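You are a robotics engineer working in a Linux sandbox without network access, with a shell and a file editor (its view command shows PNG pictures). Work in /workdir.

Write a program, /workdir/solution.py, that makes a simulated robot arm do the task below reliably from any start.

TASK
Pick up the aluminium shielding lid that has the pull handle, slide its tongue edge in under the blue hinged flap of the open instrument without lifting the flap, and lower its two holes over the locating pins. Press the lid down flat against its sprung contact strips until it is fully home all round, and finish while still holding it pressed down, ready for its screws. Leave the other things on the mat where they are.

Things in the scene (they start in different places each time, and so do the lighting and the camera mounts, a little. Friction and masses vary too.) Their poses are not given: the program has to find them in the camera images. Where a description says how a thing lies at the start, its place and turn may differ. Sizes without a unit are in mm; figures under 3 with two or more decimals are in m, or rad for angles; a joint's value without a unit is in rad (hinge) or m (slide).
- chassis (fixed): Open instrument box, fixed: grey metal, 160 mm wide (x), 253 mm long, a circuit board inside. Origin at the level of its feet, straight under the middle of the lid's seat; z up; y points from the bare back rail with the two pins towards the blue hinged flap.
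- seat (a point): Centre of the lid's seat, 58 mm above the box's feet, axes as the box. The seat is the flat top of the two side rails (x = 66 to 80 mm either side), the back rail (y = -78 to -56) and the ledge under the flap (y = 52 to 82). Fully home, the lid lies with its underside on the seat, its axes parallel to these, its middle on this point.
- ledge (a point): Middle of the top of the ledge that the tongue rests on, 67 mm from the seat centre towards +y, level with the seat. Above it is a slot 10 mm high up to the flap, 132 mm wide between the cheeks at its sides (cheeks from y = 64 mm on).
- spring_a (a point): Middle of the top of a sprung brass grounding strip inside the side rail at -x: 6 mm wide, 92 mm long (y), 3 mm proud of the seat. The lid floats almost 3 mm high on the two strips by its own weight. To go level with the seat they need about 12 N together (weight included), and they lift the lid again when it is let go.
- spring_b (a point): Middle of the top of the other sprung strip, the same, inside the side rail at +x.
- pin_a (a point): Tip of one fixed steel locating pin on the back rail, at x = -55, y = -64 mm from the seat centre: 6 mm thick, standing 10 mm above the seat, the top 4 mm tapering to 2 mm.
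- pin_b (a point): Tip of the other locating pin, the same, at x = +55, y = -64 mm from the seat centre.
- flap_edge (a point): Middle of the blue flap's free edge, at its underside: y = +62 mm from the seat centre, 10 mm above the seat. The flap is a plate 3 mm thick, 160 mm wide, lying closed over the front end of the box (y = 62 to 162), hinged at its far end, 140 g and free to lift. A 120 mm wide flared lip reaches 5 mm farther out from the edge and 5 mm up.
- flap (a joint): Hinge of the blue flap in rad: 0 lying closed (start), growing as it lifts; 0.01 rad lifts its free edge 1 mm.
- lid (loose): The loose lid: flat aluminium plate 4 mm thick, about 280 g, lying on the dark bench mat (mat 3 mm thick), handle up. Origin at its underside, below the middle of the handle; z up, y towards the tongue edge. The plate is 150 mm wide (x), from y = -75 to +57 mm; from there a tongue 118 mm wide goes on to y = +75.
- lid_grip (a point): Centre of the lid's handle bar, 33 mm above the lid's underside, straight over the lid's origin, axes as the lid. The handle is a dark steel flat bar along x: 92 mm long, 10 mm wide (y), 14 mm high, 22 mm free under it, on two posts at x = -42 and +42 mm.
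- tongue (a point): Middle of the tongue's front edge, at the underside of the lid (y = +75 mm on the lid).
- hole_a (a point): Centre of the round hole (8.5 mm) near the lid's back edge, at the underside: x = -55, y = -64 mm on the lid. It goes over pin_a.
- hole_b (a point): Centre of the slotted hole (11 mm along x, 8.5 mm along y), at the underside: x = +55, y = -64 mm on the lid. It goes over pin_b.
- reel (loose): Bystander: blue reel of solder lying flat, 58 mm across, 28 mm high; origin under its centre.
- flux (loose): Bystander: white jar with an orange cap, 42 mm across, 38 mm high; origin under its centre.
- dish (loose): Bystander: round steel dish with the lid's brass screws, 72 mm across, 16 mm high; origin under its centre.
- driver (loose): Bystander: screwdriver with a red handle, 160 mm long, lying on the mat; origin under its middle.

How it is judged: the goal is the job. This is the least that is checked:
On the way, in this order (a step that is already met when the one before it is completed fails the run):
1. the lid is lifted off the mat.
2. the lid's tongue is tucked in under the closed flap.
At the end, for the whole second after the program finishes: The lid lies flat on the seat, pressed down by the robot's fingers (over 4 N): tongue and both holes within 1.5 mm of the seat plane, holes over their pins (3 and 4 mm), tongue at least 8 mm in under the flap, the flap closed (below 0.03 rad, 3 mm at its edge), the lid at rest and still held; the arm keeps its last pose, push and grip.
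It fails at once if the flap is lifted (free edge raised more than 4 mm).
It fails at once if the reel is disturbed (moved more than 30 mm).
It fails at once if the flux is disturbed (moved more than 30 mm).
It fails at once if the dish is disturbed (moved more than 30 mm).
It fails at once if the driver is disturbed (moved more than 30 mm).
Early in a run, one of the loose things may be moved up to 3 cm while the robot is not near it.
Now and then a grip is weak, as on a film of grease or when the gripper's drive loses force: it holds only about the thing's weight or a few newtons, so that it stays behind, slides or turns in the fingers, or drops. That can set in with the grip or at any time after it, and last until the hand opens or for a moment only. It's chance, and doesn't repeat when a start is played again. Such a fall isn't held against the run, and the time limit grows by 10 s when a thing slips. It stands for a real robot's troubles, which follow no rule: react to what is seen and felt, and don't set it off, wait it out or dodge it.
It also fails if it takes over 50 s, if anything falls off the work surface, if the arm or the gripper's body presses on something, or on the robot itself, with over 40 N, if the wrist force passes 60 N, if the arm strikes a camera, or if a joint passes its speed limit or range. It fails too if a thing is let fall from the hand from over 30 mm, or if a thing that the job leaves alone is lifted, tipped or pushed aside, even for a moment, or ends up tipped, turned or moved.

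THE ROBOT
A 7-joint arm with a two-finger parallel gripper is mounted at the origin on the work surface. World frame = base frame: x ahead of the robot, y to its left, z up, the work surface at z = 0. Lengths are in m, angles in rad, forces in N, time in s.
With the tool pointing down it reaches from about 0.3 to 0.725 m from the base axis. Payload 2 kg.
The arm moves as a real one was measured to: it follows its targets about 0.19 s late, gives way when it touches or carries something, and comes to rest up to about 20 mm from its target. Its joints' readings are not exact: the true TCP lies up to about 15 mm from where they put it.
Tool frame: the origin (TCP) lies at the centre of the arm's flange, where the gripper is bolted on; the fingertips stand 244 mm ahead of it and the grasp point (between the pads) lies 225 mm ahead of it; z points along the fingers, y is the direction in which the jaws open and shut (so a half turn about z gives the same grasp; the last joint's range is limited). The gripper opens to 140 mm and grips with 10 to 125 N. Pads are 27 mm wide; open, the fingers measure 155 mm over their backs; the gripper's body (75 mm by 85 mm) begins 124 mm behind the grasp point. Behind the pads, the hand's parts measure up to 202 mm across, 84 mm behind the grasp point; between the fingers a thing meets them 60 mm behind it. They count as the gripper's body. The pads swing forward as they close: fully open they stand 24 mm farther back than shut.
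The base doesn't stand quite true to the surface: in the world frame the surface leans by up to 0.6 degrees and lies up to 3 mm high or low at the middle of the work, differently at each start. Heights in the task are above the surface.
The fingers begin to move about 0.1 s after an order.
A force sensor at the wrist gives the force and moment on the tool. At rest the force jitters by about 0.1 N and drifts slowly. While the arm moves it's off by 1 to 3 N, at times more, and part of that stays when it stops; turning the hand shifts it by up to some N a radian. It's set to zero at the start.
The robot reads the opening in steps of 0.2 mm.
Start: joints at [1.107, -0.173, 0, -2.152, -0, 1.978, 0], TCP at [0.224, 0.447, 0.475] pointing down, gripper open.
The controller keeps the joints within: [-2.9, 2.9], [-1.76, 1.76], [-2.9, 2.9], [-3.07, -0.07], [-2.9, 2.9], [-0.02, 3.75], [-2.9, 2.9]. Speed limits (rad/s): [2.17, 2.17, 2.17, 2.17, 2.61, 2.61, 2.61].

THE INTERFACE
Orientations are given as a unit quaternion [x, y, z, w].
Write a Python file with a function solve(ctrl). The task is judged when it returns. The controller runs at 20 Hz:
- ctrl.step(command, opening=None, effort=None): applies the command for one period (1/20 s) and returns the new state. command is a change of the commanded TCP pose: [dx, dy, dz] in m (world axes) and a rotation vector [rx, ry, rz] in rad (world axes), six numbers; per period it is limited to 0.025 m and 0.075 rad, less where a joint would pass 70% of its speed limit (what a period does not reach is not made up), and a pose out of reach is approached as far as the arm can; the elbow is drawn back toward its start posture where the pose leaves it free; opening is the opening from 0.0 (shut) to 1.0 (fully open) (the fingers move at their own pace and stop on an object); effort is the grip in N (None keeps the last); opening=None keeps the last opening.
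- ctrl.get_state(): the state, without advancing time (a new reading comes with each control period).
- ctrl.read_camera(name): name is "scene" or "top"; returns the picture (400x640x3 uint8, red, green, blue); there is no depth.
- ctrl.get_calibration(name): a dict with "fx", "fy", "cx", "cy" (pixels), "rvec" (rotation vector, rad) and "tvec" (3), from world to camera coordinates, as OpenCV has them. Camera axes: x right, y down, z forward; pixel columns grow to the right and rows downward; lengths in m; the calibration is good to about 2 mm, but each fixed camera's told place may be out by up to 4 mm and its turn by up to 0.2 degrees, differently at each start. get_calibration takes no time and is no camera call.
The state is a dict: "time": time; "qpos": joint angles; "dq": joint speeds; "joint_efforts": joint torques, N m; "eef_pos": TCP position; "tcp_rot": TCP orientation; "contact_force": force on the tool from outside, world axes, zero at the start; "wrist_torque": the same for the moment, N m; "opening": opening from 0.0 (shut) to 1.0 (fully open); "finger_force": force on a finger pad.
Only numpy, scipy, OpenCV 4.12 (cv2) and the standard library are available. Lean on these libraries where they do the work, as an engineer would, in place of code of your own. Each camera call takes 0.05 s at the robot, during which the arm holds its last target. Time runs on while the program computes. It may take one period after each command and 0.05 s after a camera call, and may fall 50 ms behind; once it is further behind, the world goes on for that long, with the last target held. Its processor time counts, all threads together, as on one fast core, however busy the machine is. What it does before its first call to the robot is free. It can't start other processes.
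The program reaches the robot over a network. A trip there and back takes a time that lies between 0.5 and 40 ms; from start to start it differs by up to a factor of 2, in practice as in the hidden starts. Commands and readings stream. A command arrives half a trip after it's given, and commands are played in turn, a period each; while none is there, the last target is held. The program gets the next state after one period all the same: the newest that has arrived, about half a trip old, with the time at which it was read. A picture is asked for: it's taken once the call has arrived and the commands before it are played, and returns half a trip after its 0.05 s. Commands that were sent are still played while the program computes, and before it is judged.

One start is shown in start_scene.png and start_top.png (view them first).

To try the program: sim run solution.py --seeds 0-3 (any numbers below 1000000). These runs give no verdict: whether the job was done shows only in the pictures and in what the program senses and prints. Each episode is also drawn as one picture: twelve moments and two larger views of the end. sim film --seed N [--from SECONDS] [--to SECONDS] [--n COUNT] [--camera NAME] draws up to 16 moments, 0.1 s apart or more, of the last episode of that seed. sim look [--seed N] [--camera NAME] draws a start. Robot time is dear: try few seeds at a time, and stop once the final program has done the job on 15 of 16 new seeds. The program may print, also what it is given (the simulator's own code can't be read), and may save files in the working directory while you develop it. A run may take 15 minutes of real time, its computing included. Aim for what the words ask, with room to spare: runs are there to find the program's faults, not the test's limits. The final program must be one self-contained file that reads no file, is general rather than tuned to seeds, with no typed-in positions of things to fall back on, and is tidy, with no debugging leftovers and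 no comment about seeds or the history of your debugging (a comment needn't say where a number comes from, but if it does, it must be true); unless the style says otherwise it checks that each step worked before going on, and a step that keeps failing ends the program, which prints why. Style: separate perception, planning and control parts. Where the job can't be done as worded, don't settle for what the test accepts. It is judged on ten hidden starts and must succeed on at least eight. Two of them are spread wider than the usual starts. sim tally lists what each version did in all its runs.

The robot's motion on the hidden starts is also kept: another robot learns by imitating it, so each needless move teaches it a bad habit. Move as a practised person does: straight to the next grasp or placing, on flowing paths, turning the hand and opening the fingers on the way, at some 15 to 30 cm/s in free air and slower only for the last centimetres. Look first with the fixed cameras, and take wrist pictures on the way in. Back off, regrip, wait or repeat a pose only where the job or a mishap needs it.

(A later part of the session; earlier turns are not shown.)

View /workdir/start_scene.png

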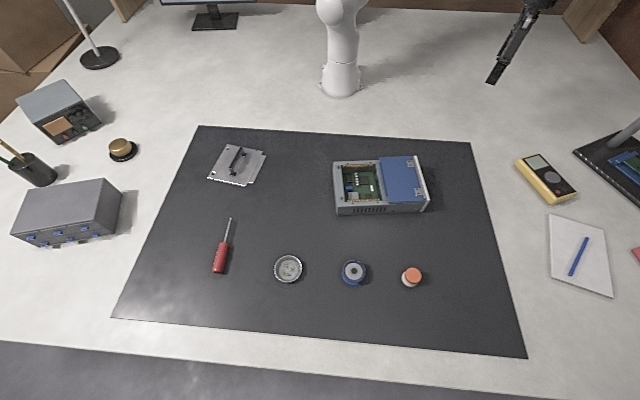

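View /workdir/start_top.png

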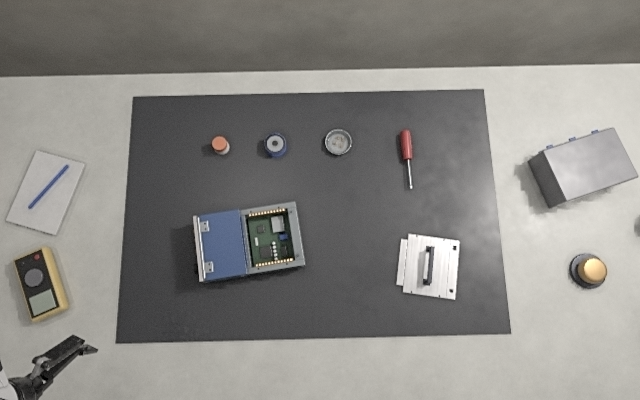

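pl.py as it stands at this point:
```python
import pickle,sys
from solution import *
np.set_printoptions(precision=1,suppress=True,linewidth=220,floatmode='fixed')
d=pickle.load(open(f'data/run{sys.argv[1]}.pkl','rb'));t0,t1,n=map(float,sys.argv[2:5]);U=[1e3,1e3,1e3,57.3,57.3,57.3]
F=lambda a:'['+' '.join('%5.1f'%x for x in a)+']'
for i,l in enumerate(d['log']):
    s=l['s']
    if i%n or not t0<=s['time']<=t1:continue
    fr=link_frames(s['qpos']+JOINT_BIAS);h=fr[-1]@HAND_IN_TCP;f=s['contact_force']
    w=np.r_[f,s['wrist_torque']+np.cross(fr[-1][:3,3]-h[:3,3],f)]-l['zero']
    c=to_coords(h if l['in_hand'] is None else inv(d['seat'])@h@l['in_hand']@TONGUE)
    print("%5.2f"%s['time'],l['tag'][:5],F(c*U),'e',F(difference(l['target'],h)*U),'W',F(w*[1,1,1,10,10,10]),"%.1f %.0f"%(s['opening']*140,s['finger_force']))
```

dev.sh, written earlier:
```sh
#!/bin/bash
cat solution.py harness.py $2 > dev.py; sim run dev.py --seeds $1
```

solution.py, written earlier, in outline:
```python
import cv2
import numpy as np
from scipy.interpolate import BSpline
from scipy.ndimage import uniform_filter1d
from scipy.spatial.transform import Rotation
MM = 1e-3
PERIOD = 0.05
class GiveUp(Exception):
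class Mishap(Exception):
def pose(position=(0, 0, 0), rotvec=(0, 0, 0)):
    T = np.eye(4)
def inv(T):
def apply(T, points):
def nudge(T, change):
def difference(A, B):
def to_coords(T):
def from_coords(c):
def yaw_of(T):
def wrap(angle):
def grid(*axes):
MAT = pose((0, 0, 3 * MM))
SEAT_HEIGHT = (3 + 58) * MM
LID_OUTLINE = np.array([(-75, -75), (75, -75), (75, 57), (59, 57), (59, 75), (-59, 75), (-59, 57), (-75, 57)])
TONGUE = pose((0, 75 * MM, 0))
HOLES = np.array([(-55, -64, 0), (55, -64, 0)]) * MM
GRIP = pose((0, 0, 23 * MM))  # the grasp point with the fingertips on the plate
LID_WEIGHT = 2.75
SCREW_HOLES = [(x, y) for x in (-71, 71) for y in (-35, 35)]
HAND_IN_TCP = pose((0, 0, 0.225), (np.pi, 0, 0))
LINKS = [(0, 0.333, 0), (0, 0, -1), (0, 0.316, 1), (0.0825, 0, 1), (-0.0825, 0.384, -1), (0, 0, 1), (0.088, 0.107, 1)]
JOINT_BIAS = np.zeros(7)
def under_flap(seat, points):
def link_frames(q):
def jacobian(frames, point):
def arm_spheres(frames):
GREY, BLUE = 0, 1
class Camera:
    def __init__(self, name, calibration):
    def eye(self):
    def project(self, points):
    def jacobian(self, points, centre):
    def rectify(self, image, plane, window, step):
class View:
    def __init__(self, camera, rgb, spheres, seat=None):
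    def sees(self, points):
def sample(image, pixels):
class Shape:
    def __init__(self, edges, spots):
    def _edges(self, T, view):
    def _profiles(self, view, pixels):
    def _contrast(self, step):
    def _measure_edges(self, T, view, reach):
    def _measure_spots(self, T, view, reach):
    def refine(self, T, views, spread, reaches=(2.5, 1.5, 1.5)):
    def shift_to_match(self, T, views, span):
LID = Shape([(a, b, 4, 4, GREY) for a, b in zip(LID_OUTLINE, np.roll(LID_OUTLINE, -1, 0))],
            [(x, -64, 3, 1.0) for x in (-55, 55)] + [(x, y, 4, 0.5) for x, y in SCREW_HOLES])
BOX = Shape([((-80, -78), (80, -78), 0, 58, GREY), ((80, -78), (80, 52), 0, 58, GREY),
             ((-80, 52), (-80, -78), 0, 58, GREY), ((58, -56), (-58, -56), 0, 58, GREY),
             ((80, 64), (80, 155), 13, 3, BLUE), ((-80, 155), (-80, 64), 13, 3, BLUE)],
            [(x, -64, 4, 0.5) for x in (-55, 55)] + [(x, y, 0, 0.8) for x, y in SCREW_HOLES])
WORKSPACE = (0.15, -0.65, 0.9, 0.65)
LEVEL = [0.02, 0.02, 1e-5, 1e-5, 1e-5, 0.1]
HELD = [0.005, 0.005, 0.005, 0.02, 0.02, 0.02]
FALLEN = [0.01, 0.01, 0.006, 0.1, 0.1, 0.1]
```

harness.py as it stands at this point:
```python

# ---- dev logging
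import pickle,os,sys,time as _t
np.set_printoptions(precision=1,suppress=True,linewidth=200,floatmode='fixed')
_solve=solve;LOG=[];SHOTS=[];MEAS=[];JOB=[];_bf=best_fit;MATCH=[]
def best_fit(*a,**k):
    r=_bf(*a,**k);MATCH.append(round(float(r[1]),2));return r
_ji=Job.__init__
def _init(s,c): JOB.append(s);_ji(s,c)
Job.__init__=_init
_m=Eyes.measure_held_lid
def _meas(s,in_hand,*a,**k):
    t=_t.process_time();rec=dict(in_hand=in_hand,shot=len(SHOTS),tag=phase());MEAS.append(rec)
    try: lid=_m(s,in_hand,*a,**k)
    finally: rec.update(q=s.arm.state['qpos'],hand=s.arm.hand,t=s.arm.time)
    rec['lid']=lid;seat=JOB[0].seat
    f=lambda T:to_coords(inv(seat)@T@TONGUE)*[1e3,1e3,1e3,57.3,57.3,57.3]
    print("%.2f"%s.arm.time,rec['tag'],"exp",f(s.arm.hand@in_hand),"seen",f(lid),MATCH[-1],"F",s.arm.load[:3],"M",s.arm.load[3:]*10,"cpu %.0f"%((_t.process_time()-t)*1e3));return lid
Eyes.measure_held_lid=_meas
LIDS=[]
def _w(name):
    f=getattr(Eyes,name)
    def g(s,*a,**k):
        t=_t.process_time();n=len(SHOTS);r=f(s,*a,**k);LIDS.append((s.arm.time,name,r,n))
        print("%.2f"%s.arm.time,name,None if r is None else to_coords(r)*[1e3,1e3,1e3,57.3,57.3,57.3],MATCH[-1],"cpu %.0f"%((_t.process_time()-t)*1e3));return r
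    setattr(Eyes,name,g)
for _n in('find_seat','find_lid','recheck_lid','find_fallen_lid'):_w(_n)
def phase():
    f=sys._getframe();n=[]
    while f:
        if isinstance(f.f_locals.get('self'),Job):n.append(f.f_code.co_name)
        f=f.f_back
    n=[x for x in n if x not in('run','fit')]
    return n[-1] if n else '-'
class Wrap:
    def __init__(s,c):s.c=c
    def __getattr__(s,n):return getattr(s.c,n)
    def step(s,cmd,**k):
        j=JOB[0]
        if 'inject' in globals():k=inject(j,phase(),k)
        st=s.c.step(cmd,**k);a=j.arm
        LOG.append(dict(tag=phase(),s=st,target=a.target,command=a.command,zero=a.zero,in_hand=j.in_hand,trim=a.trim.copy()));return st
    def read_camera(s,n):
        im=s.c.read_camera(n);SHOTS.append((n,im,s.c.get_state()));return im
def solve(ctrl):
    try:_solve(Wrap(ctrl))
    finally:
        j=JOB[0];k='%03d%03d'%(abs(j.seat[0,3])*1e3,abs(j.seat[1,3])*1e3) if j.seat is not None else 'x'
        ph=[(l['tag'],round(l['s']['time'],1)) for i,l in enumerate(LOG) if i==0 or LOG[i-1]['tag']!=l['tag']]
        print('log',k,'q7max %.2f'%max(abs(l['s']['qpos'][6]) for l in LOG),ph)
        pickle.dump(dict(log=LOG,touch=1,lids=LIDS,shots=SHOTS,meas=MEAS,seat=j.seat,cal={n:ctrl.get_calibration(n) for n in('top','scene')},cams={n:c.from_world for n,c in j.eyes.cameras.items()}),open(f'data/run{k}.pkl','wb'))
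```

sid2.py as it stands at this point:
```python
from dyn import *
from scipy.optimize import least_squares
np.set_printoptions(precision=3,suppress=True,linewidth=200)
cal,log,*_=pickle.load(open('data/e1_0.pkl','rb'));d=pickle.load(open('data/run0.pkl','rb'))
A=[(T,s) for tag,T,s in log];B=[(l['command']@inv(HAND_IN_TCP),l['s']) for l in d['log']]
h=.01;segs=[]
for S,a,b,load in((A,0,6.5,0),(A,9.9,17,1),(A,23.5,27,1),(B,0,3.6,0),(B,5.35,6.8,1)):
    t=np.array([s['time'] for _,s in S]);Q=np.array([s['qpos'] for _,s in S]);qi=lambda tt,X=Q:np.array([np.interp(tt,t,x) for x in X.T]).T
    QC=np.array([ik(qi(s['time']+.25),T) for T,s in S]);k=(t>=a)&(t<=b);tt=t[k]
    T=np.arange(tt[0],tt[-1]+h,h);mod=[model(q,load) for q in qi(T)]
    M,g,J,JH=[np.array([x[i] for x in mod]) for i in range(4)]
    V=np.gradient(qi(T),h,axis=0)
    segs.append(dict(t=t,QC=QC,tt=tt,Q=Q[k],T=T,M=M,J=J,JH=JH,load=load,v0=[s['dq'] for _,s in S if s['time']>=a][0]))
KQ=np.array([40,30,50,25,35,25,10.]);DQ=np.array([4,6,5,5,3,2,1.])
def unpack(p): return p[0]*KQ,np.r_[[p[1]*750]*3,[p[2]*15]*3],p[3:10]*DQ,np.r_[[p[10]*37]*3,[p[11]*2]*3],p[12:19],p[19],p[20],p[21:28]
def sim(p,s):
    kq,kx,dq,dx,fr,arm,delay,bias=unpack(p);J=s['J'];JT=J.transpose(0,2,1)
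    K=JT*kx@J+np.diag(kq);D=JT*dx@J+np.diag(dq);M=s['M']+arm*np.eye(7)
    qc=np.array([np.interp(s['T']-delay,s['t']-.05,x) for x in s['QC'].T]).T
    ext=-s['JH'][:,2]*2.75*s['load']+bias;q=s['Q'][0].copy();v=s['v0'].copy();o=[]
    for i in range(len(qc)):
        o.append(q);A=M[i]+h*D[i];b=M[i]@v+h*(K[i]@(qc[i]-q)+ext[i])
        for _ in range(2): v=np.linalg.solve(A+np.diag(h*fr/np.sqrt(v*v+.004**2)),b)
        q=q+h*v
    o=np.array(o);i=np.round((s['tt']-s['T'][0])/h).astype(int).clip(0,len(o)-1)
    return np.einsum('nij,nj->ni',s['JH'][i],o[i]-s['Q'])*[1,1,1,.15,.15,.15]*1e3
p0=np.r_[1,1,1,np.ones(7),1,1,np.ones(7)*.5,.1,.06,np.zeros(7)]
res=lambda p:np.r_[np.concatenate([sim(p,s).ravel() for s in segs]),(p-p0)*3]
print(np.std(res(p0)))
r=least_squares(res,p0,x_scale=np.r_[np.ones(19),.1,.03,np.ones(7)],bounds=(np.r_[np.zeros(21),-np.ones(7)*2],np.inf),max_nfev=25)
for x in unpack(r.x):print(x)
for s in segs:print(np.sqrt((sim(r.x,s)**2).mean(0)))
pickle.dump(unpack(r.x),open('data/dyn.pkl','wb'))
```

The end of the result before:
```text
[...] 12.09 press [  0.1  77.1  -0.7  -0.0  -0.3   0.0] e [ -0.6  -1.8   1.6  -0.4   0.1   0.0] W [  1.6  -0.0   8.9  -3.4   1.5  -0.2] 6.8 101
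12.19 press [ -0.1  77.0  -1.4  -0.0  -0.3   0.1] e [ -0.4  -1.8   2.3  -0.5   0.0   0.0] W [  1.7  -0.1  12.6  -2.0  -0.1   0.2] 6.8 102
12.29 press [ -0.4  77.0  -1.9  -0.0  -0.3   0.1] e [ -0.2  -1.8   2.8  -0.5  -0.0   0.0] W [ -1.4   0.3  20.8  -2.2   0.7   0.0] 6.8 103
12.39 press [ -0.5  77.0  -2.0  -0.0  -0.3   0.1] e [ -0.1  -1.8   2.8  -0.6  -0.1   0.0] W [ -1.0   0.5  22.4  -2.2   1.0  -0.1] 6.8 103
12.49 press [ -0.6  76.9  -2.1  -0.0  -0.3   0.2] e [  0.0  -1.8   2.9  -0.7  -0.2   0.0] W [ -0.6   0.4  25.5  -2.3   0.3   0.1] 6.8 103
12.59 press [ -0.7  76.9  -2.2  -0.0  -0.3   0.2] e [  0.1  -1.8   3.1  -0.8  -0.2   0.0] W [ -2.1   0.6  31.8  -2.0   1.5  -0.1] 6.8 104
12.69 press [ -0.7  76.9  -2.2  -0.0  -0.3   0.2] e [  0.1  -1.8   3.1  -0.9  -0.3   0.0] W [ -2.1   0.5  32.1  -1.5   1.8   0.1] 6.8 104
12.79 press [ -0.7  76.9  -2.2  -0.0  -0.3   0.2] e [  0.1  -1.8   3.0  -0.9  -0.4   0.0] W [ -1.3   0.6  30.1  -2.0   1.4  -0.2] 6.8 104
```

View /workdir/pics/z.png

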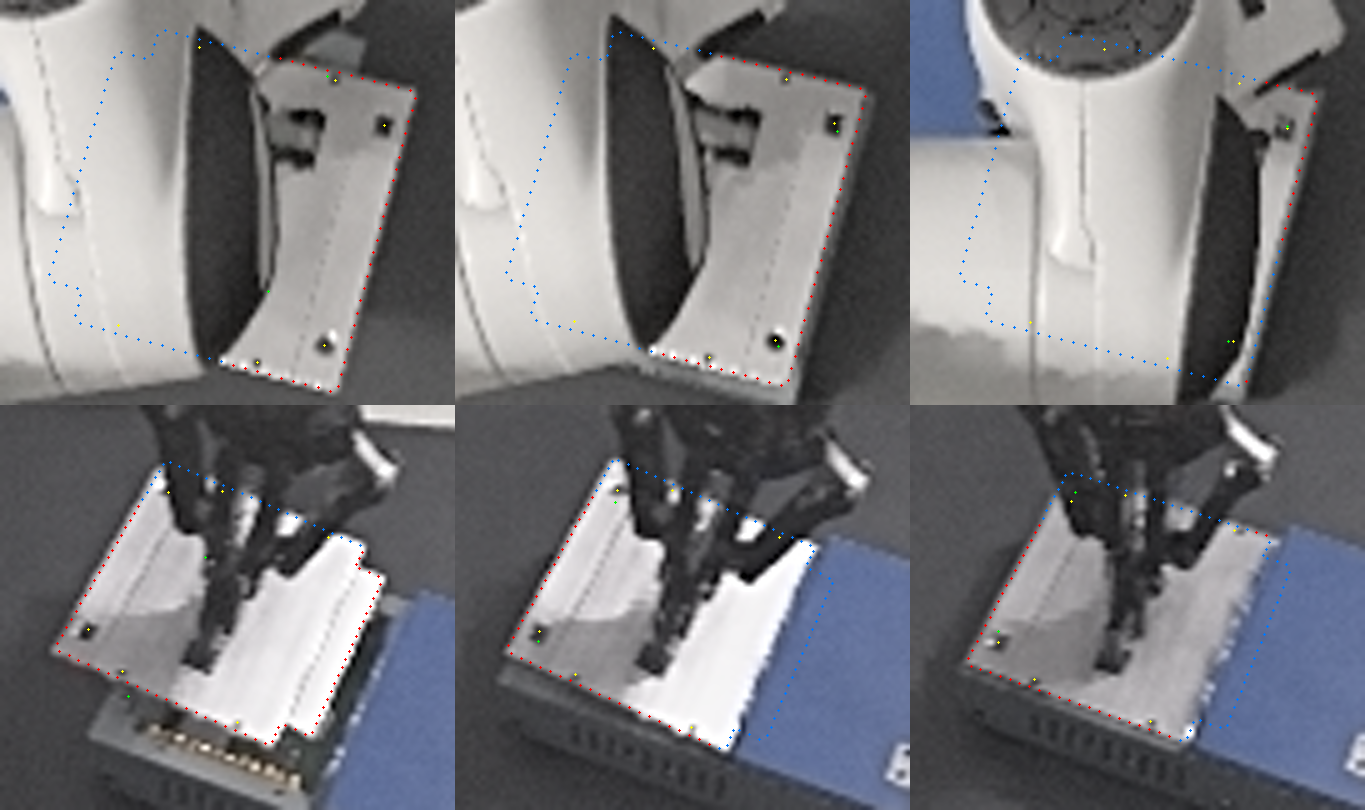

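```bash
cd /workdir; sed -i 's/zero=a.zero,/zero=a.zero.copy(),/; s/in_hand=j.in_hand,trim/in_hand=None if j.in_hand is None or not a.payload else j.in_hand.copy(),trim/' harness.py; ./dev.sh 4-8
```

```text
seed 4: ran (16.63 s, 0.24 s of it while the program computed)
  peaks (forces smoothed over 0.04 s; joint_speed as a share of its limit): {'wrist_N': 28.54, 'joint_speed': 0.48}
  printed:
    0.12 find_seat [495.3 160.0  61.0 -14.6  -0.0   0.0] 0.73 cpu 48
    0.12 find_lid [ 549.7 -216.3    3.0   19.4   -0.0   -0.0] 0.89 cpu 60
    2.98 recheck_lid [ 569.1 -227.7    3.0   19.5   -0.0    0.0] 0.73 cpu 20
    3.50 recheck_lid [ 569.1 -227.7    3.0   19.5   -0.0    0.0] 0.73 cpu 30
    Mishap at 4.8 s: the grip went weak.
    6.53 find_fallen_lid [ 578.0 -221.0   15.1   21.0   -0.8    0.1] 0.78 cpu 209
    10.97 carry exp [ 0.9 35.4 20.4 -0.6 -8.7  0.1] seen [-17.5  37.6  11.0   0.5  -8.0   1.0] 0.74 F [ 0.4  1.4 -0.6] M [ 2.0 -1.0 -0.1] cpu 49
    12.84 tuck exp [ 1.4 74.6  0.9 -0.1 -8.6 -0.2] seen [ 2.8 72.6 -1.2 -0.2 -9.3  0.1] 0.81 F [-0.0 -0.6  4.0] M [ 0.8 -1.2 -0.2] cpu 43
    15.32 press exp [-0.5 75.4 -1.6  0.1 -0.4  0.0] seen [-0.2 73.5 -1.2  0.1 -0.4  0.2] 0.74 F [-0.5 -1.5 31.9] M [-3.3  4.2 -0.6] cpu 32
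    The lid is home, held down with 32 N.
    log 495160 q7max 0.87 [('pick', 0.3), ('carry', 4.7), ('recover', 4.8), ('pick', 6.7), ('carry', 8.0), ('tuck', 11.0), ('lower', 12.9), ('press', 14.5)]
seed 5: ran (13.93 s, 0.12 s of it while the program computed)
  peaks (forces smoothed over 0.04 s; joint_speed as a share of its limit): {'wrist_N': 30.79, 'joint_speed': 0.35}
  printed:
    0.12 find_seat [615.4  50.4  61.0  -7.6   0.0  -0.0] 0.81 cpu 68
    0.12 find_lid [ 441.3 -397.0    3.0  -98.2   -0.0    0.0] 0.85 cpu 96
    3.46 recheck_lid [ 442.4 -396.9    3.0  -98.2   -0.0    0.0] 0.78 cpu 27
    3.98 recheck_lid [ 442.4 -396.8    3.0  -98.3   -0.0    0.0] 0.75 cpu 38
    8.71 carry exp [ 0.9 33.6 19.9  0.4 -8.8  0.1] seen [ 2.8 41.2 10.7  1.2 -8.1  0.6] 0.82 F [ 0.5  2.6 -0.9] M [-1.2  0.8  0.0] cpu 48
    10.29 tuck exp [ 0.6 75.1 -0.6 -0.0 -8.7 -0.2] seen [ 0.5 73.1 -0.6 -0.1 -8.7 -0.3] 0.85 F [-0.6 -0.4  3.0] M [ 2.9 -1.5  0.2] cpu 40
    12.62 press exp [-0.8 76.4 -1.6  0.1 -0.3  0.1] seen [ 1.1 75.4  0.5  0.2  0.0 -0.5] 0.72 F [-3.4 -0.5 30.0] M [ 1.5 -4.1  0.2] cpu 41
    The lid is home, held down with 30 N.
    log 615050 q7max 0.92 [('pick', 0.3), ('carry', 5.5), ('tuck', 8.8), ('lower', 10.3), ('press', 11.8)]
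seed 6: ran (15.28 s, 0.15 s of it while the program computed)
  peaks (forces smoothed over 0.04 s; joint_speed as a share of its limit): {'wrist_N': 31.96, 'joint_speed': 0.63}
  printed:
    0.12 find_seat [506.5  43.4  61.0  -4.3   0.0  -0.0] 0.71 cpu 96
    0.12 find_lid [ 521.3 -318.8    3.0  125.2    0.0    0.0] 0.87 cpu 103
    3.33 recheck_lid [ 544.4 -322.7    3.0  125.2    0.0   -0.0] 0.81 cpu 30
    3.85 recheck_lid [ 544.4 -322.6    3.0  125.2    0.0   -0.0] 0.77 cpu 24
    8.72 carry exp [ 1.6 35.3 21.1 -0.9 -8.7 -0.1] seen [-19.2  40.2  12.7  -0.1  -8.4   0.4] 0.66 F [ 1.5 -0.6  0.7] M [5.9 4.4 0.4] cpu 54
    10.65 tuck exp [ 0.9 75.0  1.7  0.0 -8.7 -0.2] seen [ 0.1 74.0  0.0  0.4 -8.7  0.0] 0.71 F [-0.1 -0.6  3.9] M [ 2.9 -0.7  0.1] cpu 40
    13.97 press exp [-1.1 75.8 -0.5  0.2 -0.7 -0.2] seen [ 1.1 74.4  1.2 -0.4 -0.3 -0.4] 0.66 F [-1.7 -1.1 30.2] M [-1.5 -0.2 -2.1] cpu 34
    The lid is home, held down with 30 N.
    log 506043 q7max 2.86 [('pick', 0.3), ('carry', 5.1), ('tuck', 8.8), ('lower', 10.7), ('press', 12.2)]
seed 7: ran (17.51 s, 0.25 s of it while the program computed)
  peaks (forces smoothed over 0.04 s; joint_speed as a share of its limit): {'wrist_N': 32.01, 'joint_speed': 0.37}
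  printed:
    0.12 find_seat [492.7 -13.6  61.0  -9.4   0.0  -0.0] 0.77 cpu 44
    0.12 find_lid [ 490.2 -338.8    3.0 -160.7   -0.0    0.0] 0.88 cpu 60
    3.63 recheck_lid [ 477.8 -346.1    3.0 -160.6   -0.0    0.0] 0.85 cpu 39
    4.20 recheck_lid [ 477.7 -346.1    3.0 -160.7   -0.0    0.0] 0.85 cpu 26
    Mishap at 5.7 s: the grip went weak.
    7.12 find_fallen_lid [ 475.0 -339.5    1.5 -160.0   -0.3    0.0] 0.84 cpu 224
    12.11 carry exp [-1.4 36.1 21.2  0.4 -8.6  0.1] seen [-12.9  41.0  13.1   1.6  -8.0   1.2] 0.87 F [ 1.5 -0.4 -0.5] M [4.3 3.4 0.1] cpu 41
    13.88 tuck exp [ 1.1 75.6  0.2 -0.1 -8.5 -0.2] seen [ 0.9 74.1  0.1 -0.2 -8.2 -0.2] 0.86 F [-0.0 -0.7  3.5] M [ 2.9 -1.3  0.0] cpu 38
    16.21 press exp [-0.9 74.9 -0.9 -0.1 -0.2  0.2] seen [-1.2 73.5 -0.9  0.2  0.1  0.1] 0.83 F [-3.2 -1.0 31.1] M [-0.7 -2.3 -0.4] cpu 32
    The lid is home, held down with 31 N.
    log 492013 q7max 2.14 [('pick', 0.3), ('carry', 5.5), ('recover', 5.8), ('pick', 7.3), ('carry', 8.2), ('tuck', 12.2), ('lower', 13.9), ('press', 15.4)]
seed 8: ran (14.44 s, 0.12 s of it while the program computed)
  peaks (forces smoothed over 0.04 s; joint_speed as a share of its limit): {'wrist_N': 31.33, 'joint_speed': 0.38}
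  printed:
    0.12 find_seat [554.7 205.0  61.0   9.7   0.0  -0.0] 0.78 cpu 72
    0.12 find_lid [ 489.2 -412.5    3.0  -79.4   -0.0    0.0] 0.85 cpu 108
    3.56 recheck_lid [ 504.2 -407.8    3.0  -79.5   -0.0    0.0] 0.78 cpu 28
    4.08 recheck_lid [ 504.1 -407.9    3.0  -79.5   -0.0    0.0] 0.74 cpu 19
    9.01 carry exp [ 1.3 33.9 19.7  0.1 -8.8  0.0] seen [ 4.6 39.5  8.8  1.0 -9.7 -0.4] 0.77 F [-2.2 -1.0  0.5] M [ 5.9 -4.0 -0.4] cpu 46
    10.64 tuck exp [-0.1 74.9 -2.9 -0.1 -8.7 -0.1] seen [ 0.1 73.1 -1.4 -0.1 -7.6 -0.1] 0.75 F [-0.6 -0.7  2.9] M [ 3.1 -0.8  0.5] cpu 35
    13.13 press exp [ 0.1 76.7 -1.9  0.0 -0.4  0.1] seen [ 1.2 75.7  1.2  0.1 -0.3  0.1] 0.77 F [-2.7 -1.8 29.4] M [-0.7 -3.0 -0.4] cpu 33
    The lid is home, held down with 29 N.
    log 554205 q7max 0.63 [('pick', 0.3), ('carry', 5.3), ('tuck', 9.1), ('lower', 10.7), ('press', 12.1)]
seed 4 drawn, picture: /workdir/pics/film_28_4.png
seed 5 drawn, picture: /workdir/pics/film_28_5.png
seed 6 drawn, picture: /workdir/pics/film_28_6.png
seed 7 drawn, picture: /workdir/pics/film_28_7.png
seed 8 drawn, picture: /workdir/pics/film_28_8.png
5 run
```

```bash
cd /workdir; python3 pl.py 495160 4.3 8.2 2 | cut -c1-200; python3 pl.py 492013 5.3 6 1; cat > cal.py <<'E'
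import pickle,sys
from solution import *
from scipy.optimize import least_squares
np.set_printoptions(precision=1,suppress=True,linewidth=220,floatmode='fixed')
D=[]
for k in sys.argv[1:]:
    d=pickle.load(open(f'data/run{k}.pkl','rb'))
    if not d['meas'] or 'lid' not in d['meas'][0]:continue
    m=d['meas'][0];q0=[l for l in d['log'] if l['tag']=='pick' and l['s']['time']<m['t']][-1]['s']['qpos']
    L=[l[2] for l in d['lids'] if l[0]<m['t']][-1].copy()
    if abs(L[2,3]-.003)>.004:continue
    D.append((k,L,q0,m['q'],m['lid']))
H=lambda q,b:link_frames(q+b)[-1]@HAND_IN_TCP
def parts(b):
    o=[]
    for k,L,q0,q1,L1 in D:
        a,c=to_coords(inv(L)@H(q0,b)),to_coords(inv(L1)@H(q1,b));c[3]=wrap(2*c[3])/2
        o.append([(c[0]-a[0])*1e3,c[1]*1e3,(c[2]-.0235)*1e3,c[3]*57.3,c[4]*57.3,(c[5]-a[5])*57.3,(a[2]-.0235)*1e3,a[1]*1e3,c[0]*1e3,yaw_of(L)*57.3])
    return np.array(o)
res=lambda b:np.r_[(parts(b)[:,:7]/[3,3,3,.5,.5,.6,3]).ravel(),b/.015]
print(parts(JOINT_BIAS));r=least_squares(res,np.zeros(7),loss='soft_l1');print(list(r.x.round(4).tolist()));print(parts(r.x))
for k,L,q0,*_ in D:print(k,difference(H(q0,r.x),H(q0,0))*[1e3,1e3,1e3,57,57,57],(link_frames(q0+r.x)[-1]-link_frames(q0)[-1])[:3,3]*1e3)
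E
python3 cal.py 533020 615050 506043 492013 554205
```

```bash
cd /workdir; python3 - <<'E'
s=open('sid2.py').read()
a=s.index("cal,log");b=s.index("    t=np.array([s['time']")
s=s[:a]+'''import sys
d=pickle.load(open(f'data/run{sys.argv[1]}.pkl','rb'))
B=[(l['command']@inv(HAND_IN_TCP),l['s']) for l in d['log']]
tm=lambda tag:[l['s']['time'] for l in d['log'] if l['tag']==tag]
h=.01;segs=[]
for S,a,b,load in((B,0,4.1,0),(B,tm('carry')[0]+.6,tm('tuck')[0]+.8,1)):
'''+s[b:]
s=s.replace("p0=np.r_[1,1,1,np.ones(7),1,1,np.ones(7)*.5,.1,.06,np.zeros(7)]","p0=np.r_[.9,.5,1.07,np.array([5.9,6.3,5.4,4.7,2.3,2,.8])/DQ,.94,1.1,[.8,1.1,.8,.95,.85,.75,.55],.01,.128,np.zeros(7)]").replace("(p-p0)*3]","(p-p0)*12]").replace("'data/dyn.pkl'","f'data/dyn{sys.argv[1]}.pkl'")
open('sid3.py','w').write(s)
E
export OMP_NUM_THREADS=1; for k in 533020 615050 554205; do python3 sid3.py $k > /tmp/$k.txt & done; wait; tail -n 20 /tmp/533020.txt /tmp/615050.txt /tmp/554205.txt
```

```text
 4.30 pick [572.7 -230.1  36.4  19.8  -0.2  -0.5] e [ -3.5   2.4  -0.1   0.0   0.6  -0.3] W [ -1.8   0.0   7.6  -1.1   1.9  -0.1] 50.4 4
 4.40 pick [572.1 -233.0  37.6  19.8  -0.5  -0.3] e [ -2.9   5.3  -1.4   0.4   0.5  -0.3] W [  0.3  -1.7   3.8  -1.7  -0.9   0.0] 32.1 1
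 4.50 pick [570.9 -231.7  38.2  19.7  -0.4  -0.1] e [ -1.8   4.0  -2.0   0.3   0.2  -0.2] W [ -0.5  -2.8   6.0  -5.6   0.9  -1.8] 8.2 52
 4.60 pick [571.3 -230.7  38.4  19.8  -0.2  -0.2] e [ -2.1   3.0  -2.1   0.2   0.3  -0.3] W [ -0.4  -0.7   7.0  -3.4   0.7  -0.1] 6.8 102
 4.70 carry [128.6 -298.1 -45.7  34.5  -0.2  -0.3] e [  0.2   0.2  -0.1  -0.1   0.0  -0.1] W [  0.3   0.1   6.0  -0.5  -1.3  -0.2] 6.8 101
 4.80 carry [128.5 -298.1 -45.3  34.6  -0.1  -0.3] e [  0.1   0.2  -0.5  -0.1   0.0  -0.2] W [ -0.4  -0.1   2.0  -0.0  -0.4   0.0] 8.9 38
 4.90 recov [128.8 -299.0 -44.2  34.7  -0.3  -0.3] e [ -0.0   1.0  -0.6   0.0   0.1  -0.3] W [ -0.2   0.1   0.2  -0.1   0.7   0.0] 8.9 34
 5.00 recov [129.0 -299.1 -43.6  34.6  -0.4  -0.2] e [ -0.2   1.2  -0.3   0.1   0.1  -0.2] W [ -0.4   0.1   0.7  -0.6   0.1   0.1] 8.9 33
 5.10 recov [129.0 -297.7 -44.0  34.5  -0.2  -0.3] e [ -0.3  -0.1   0.9  -0.1   0.1  -0.1] W [ -0.3   0.4   1.1  -2.1  -0.2  -0.1] 8.9 33
 5.20 recov [129.0 -296.7 -44.0  34.5   0.0  -0.4] e [ -0.5  -0.9   1.4  -0.3   0.1  -0.0] W [ -0.3   0.1   1.7  -1.5  -0.3  -0.2] 8.9 33
 5.30 recov [129.0 -298.0 -43.5  34.6  -0.2  -0.3] e [ -0.3   0.2   0.9  -0.1   0.1  -0.1] W [ -0.2   0.1   1.0  -0.4  -0.1   0.1] 8.9 33
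 5.40 recov [128.6 -299.1 -43.7  34.6  -0.3  -0.1] e [  0.3   1.1   0.8   0.1  -0.1  -0.1] W [ -0.4   0.2   0.9  -0.8  -0.4   0.1] 8.9 33
 5.50 recov [128.5 -298.3 -44.1  34.5  -0.3  -0.1] e [  0.3   0.4   1.2   0.0  -0.1  -0.1] W [ -0.6  -0.1   2.0  -1.6   0.0  -0.1] 8.9 33
 5.60 recov [129.7 -297.1 -44.4  34.5  -0.1  -0.5] e [ -1.1  -0.4   0.9  -0.2   0.2  -0.0] W [ -0.9   0.6   3.0  -2.9   0.4  -0.3] 8.9 33
 5.70 recov [131.4 -296.9 -44.5  34.4  -0.1  -0.8] e [ -2.5  -0.0  -0.4  -0.3   0.5   0.1] W [ -1.1   0.5   5.7  -0.8   0.8  -0.1] 8.9 34
 5.80 recov [131.9 -298.2 -44.8  34.5  -0.3  -0.7] e [ -2.8   1.2  -2.5  -0.1   0.5  -0.0] W [ -0.7   0.7   4.5   0.1  -0.6   0.2] 8.9 33
 5.90 recov [132.1 -298.6 -45.3  34.5  -0.6  -0.5] e [ -2.9   1.5  -5.1   0.3   0.4  -0.1] W [ -1.5   0.3   6.8  -0.4   0.9   0.0] 8.9 34
 6.00 recov [574.7 -231.9  39.0  19.9  -0.7  -0.6] e [ -0.6  -0.3   0.5   0.0   0.1   0.0] W [ -1.3  -0.6   6.7  -1.9   0.6   0.1] 8.9 34
 6.10 recov [574.6 -231.6  38.4  19.8  -0.5  -0.8] e [ -0.5  -0.6   1.1  -0.3   0.2   0.1] W [ -0.1   0.2   3.2  -0.4   0.3  -0.0] 27.1 0
 6.20 recov [574.1 -232.4  38.1  19.9  -0.5  -0.7] e [  0.1   0.2   1.4  -0.2   0.1  -0.0] W [  0.1   0.1   3.3  -0.3   0.8   0.1] 49.7 0
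 6.30 recov [573.4 -233.8  38.1  20.0  -0.8  -0.4] e [  0.8   1.6   1.4   0.2  -0.1  -0.1] W [ -0.6  -0.3   3.3   0.7  -0.0   0.1] 50.4 0
 6.40 recov [573.5 -233.1  38.0  20.0  -0.8  -0.3] e [  0.6   0.9   1.6   0.2  -0.1  -0.1] W [ -0.4  -0.6   3.4   1.4   0.4  -0.1] 50.4 0
 6.78 pick [573.9 -230.9  36.9  19.8  -0.3  -0.7] e [  0.2  -1.4   2.6  -0.4   0.0   0.0] W [  0.1   0.3  -0.1  -0.6   0.1   0.0] 50.4 0
 6.88 pick [573.6 -231.6  37.0  20.0  -0.4  -0.6] e [  0.6  -0.4   2.5  -0.2  -0.0  -0.0] W [  0.5   0.2  -0.3  -0.5   0.7   0.0] 50.4 0
 6.98 pick [573.2 -232.2  36.9  20.1  -0.7  -0.3] e [  1.3   1.1   2.5   0.1  -0.1  -0.1] W [  0.4  -0.2  -0.2   0.2   0.8   0.0] 50.4 0
 7.08 pick [573.9 -230.4  36.8  20.2  -0.8  -0.2] e [  1.1   0.8   2.5   0.2  -0.1  -0.1] W [  0.0  -0.1  -0.4   0.0   0.1   0.1] 50.4 0
 7.18 pick [575.5 -226.7  36.8  20.5  -0.8  -0.2] e [  0.2  -0.7   2.2   0.1  -0.0  -0.1] W [  0.6   0.2  -0.3  -0.2   1.0   0.0] 50.4 0
 7.28 pick [576.8 -223.3  36.7  20.7  -0.8  -0.2] e [ -0.3  -1.7   1.6   0.0   0.0  -0.1] W [  0.6   0.6  -0.2  -0.6   0.9  -0.0] 50.4 0
 7.38 pick [577.4 -221.2  36.4  20.9  -0.8  -0.1] e [ -0.3  -1.9   0.5   0.0   0.1  -0.1] W [  0.2   0.7  -0.2  -0.7  -0.0  -0.0] 50.4 0
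 7.48 pick [577.5 -220.8  36.2  21.1  -0.9  -0.0] e [  0.1  -0.9  -1.3   0.1   0.1  -0.2] W [ -0.9   0.1   2.0  -1.0   0.4  -0.2] 50.4 1
 7.58 pick [577.5 -220.8  36.1  21.0  -0.8  -0.1] e [  0.3  -0.2  -3.6   0.0   0.1  -0.1] W [ -1.9   0.5   4.4  -2.0   1.6  -0.4] 50.4 2
 7.68 pick [577.7 -220.9  36.1  21.0  -0.7  -0.2] e [  0.2   0.0  -0.0  -0.1   0.2   0.0] W [ -1.9   0.7   5.0  -1.2   2.0  -0.4] 50.4 3
 7.78 pick [578.4 -223.2  37.4  21.1  -1.0  -0.1] e [ -0.5   2.3  -1.3   0.1   0.2  -0.1] W [  1.1  -1.2   2.9  -2.6  -0.0   0.1] 32.1 1
 7.88 pick [578.6 -222.9  38.3  21.2  -1.0  -0.1] e [ -0.7   2.0  -2.1   0.1   0.2  -0.2] W [ -0.5   1.1  13.1   1.3   5.8  -4.6] 8.2 52
 7.98 pick [578.9 -222.7  38.5  21.3  -1.0  -0.1] e [ -1.0   1.8  -2.4   0.1   0.2  -0.3] W [  0.5   0.7   3.0  -2.6  -0.3  -0.3] 6.6 101
 8.08 carry [133.4 -289.0 -46.7  35.9  -1.0  -0.1] e [ -0.0   0.0  -0.0   0.1  -0.0  -0.0] W [  0.6  -0.2   4.6  -2.9  -0.5  -0.5] 6.6 101
 8.18 carry [133.7 -288.6 -46.3  35.8  -1.0  -0.2] e [ -0.3  -0.2  -0.3   0.0   0.0  -0.0] W [  0.2   0.5  -0.1  -1.7   0.4  -0.1] 6.6 100
 5.30 pick [478.9 -348.8  32.3 -160.9   0.4   0.1] e [ -1.2   2.7  -1.3   0.3   0.3   0.2] W [ -0.0  -1.7   3.1  -1.4  -2.4  -0.3] 30.1 1
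 5.35 pick [478.7 -348.9  32.8 -160.8   0.4   0.1] e [ -0.9   2.8  -1.7   0.3   0.2   0.1] W [ -4.0   3.8   5.0   1.3  -3.3  -3.4] 17.8 5
 5.40 pick [478.3 -348.0  33.2 -160.7   0.3  -0.0] e [ -0.5   1.9  -2.2   0.3   0.1   0.0] W [  0.1   0.1   0.2  -0.9  -0.6   0.5] 7.1 86
 5.45 pick [478.5 -347.6  33.3 -160.7   0.2   0.0] e [ -0.8   1.5  -2.2   0.2   0.1   0.0] W [ -2.2  -0.2   9.2  -3.6   1.5  -0.7] 6.8 102
 5.50 pick [478.6 -347.6  33.2 -160.7   0.2   0.1] e [ -0.8   1.5  -2.2   0.2   0.1   0.0] W [ -1.3   0.4   4.6  -2.2   0.0  -0.1] 6.8 101
 5.55 carry [ 76.2 -397.7 -50.6 -151.3   0.2   0.1] e [  0.0  -0.0   0.0  -0.1   0.0   0.0] W [ -1.4   0.6   8.3  -2.8   0.5   0.3] 6.8 101
 5.60 carry [ 76.2 -397.8 -50.5 -151.3   0.1   0.1] e [ -0.0   0.0  -0.1  -0.1   0.1   0.0] W [ -0.4   0.2   4.1  -3.1  -1.5  -0.2] 6.8 101
 5.65 carry [ 76.3 -397.7 -50.3 -151.3   0.1   0.2] e [ -0.1   0.0  -0.2  -0.1   0.1   0.0] W [ -0.6   0.0   2.1  -1.2  -1.6  -0.1] 7.8 71
 5.70 carry [ 76.5 -397.9 -50.0 -151.3   0.2   0.2] e [ -0.2   0.2  -0.5  -0.1   0.1  -0.0] W [ -0.4   0.4   0.2  -0.5  -0.2  -0.1] 8.7 39
 5.75 recov [ 76.7 -398.2 -49.4 -151.2   0.2   0.2] e [ -0.2   0.6  -0.8  -0.0   0.1  -0.1] W [ -0.7   0.5   0.0  -0.3  -0.7   0.1] 8.9 35
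 5.80 recov [ 76.8 -398.7 -48.5 -151.2   0.4   0.1] e [ -0.2   1.0  -0.7   0.1   0.1  -0.1] W [ -0.7   0.3  -0.1  -0.9  -1.1   0.1] 8.9 34
 5.85 recov [ 77.0 -398.8 -47.6 -151.2   0.4   0.0] e [ -0.4   1.1  -0.8   0.2   0.1  -0.1] W [ -0.8   0.3   0.6  -0.8  -1.3  -0.0] 8.9 34
 5.90 recov [ 77.3 -398.5 -47.2 -151.2   0.5   0.1] e [ -0.8   0.9  -0.7   0.2   0.1  -0.1] W [ -0.6   0.3   0.4  -1.1  -0.5   0.1] 8.9 33
 5.95 recov [ 77.6 -397.9 -47.3 -151.2   0.4   0.1] e [ -1.2   0.3  -0.4   0.2   0.1  -0.1] W [ -1.0   0.3   0.5  -1.1  -1.7  -0.0] 8.9 33
 6.00 recov [ 77.8 -397.3 -47.6 -151.2   0.3   0.2] e [ -1.5  -0.2   0.1   0.1   0.2  -0.1] W [ -0.5   0.3   0.9  -1.5  -0.6  -0.1] 8.9 33
[[  19.5   -5.9   11.6   -0.5   -0.5   -1.1   10.0   -1.1   18.1   86.3]
 [  -3.8   -8.5    8.4   -0.9   -0.7   -0.2    4.4    0.3   -2.9  -98.3]
 [  19.5   -5.9    7.5   -0.8   -0.2   -0.5   11.2    1.0   18.6  125.2]
 [   9.3   -6.1    7.7   -1.2   -0.6   -1.1    8.2    4.3    8.0 -160.0]
 [  -4.0   -7.6    8.1   -0.8    0.9    0.8    9.5    0.5   -2.6  -79.5]]
[0.0039, 0.0011, 0.0072, -0.0216, 0.0038, 0.0109, -0.0024]
[[   0.9    0.2    3.3    0.3   -0.4    0.1    0.6    3.1    8.9   86.3]
 [  -2.1    0.0    0.2   -0.0   -0.5   -0.1   -4.3   -3.9  -11.4  -98.3]
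 [  -0.1    0.7   -0.5   -0.0   -0.1    0.9    2.1   -1.5    9.7  125.2]
 [   1.3    0.6   -0.4   -0.4   -0.5   -0.3   -0.3   -7.1   -0.6 -160.0]
 [  -2.1    1.0    0.4    0.0    1.1    0.7    0.2   -0.2  -11.3  -79.5]]
533020 [-3.6  9.6 -9.4  0.6  0.4  0.3] [-1.9  7.3 -9.4]
615050 [-2.8 10.7 -8.7  0.6  0.4  0.5] [-1.2  8.3 -8.7]
506043 [-4.1 10.2 -9.1  0.6  0.5  0.5] [-2.2  7.9 -9.1]
492013 [-3.4 11.0 -8.4  0.6  0.4  0.5] [-1.7  8.7 -8.4]
554205 [-2.6 10.4 -9.3  0.6  0.4  0.4] [-1.1  7.8 -9.3]
```

```text
==> /tmp/533020.txt <==
1.6073291683378408
[34.304 25.728 42.879 21.44  30.016 21.44   8.576]
[361.819 361.819 361.819  14.021  14.021  14.021]
[6.285 6.528 4.129 5.412 2.901 2.029 0.816]
[38.117 38.117 38.117  2.369  2.369  2.369]
[0.825 0.935 0.614 0.781 0.75  0.71  0.522]
0.01626371652013403
0.11801871573534034
[-0.105  0.652  0.046 -0.484  0.169  0.034  0.05 ]
[0.618 1.003 1.08  0.376 0.542 0.336]
[0.771 0.815 0.739 0.586 0.369 0.27 ]

==> /tmp/615050.txt <==
1.7992829930431418
[30.867 23.15  38.584 19.292 27.009 19.292  7.717]
[300.315 300.315 300.315  12.001  12.001  12.001]
[5.6   5.752 5.1   4.907 2.318 2.126 0.853]
[34.325 34.325 34.325  1.986  1.986  1.986]
[0.794 0.906 0.725 0.702 0.753 0.636 0.441]
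0.062687370074668
0.10885817363545362
[ 0.027  0.66  -0.035 -0.355 -0.044  0.14  -0.035]
[0.72  1.052 0.899 0.543 0.305 0.509]
[0.549 0.628 0.935 0.137 0.219 0.272]

==> /tmp/554205.txt <==
1.576816864248357
[33.252 24.939 41.566 20.783 29.096 20.783  8.313]
[355.27  355.27  355.27   13.863  13.863  13.863]
[5.756 6.186 4.837 5.184 2.432 2.205 0.841]
[36.268 36.268 36.268  2.052  2.052  2.052]
[0.811 1.005 0.738 0.813 0.751 0.611 0.482]
3.988681283869282e-16
0.1239448489737713
[ 0.064  0.645 -0.017 -0.369 -0.007  0.172 -0.042]
[0.6   0.951 0.875 0.469 0.405 0.523]
[0.645 0.429 0.484 0.124 0.125 0.183]
```

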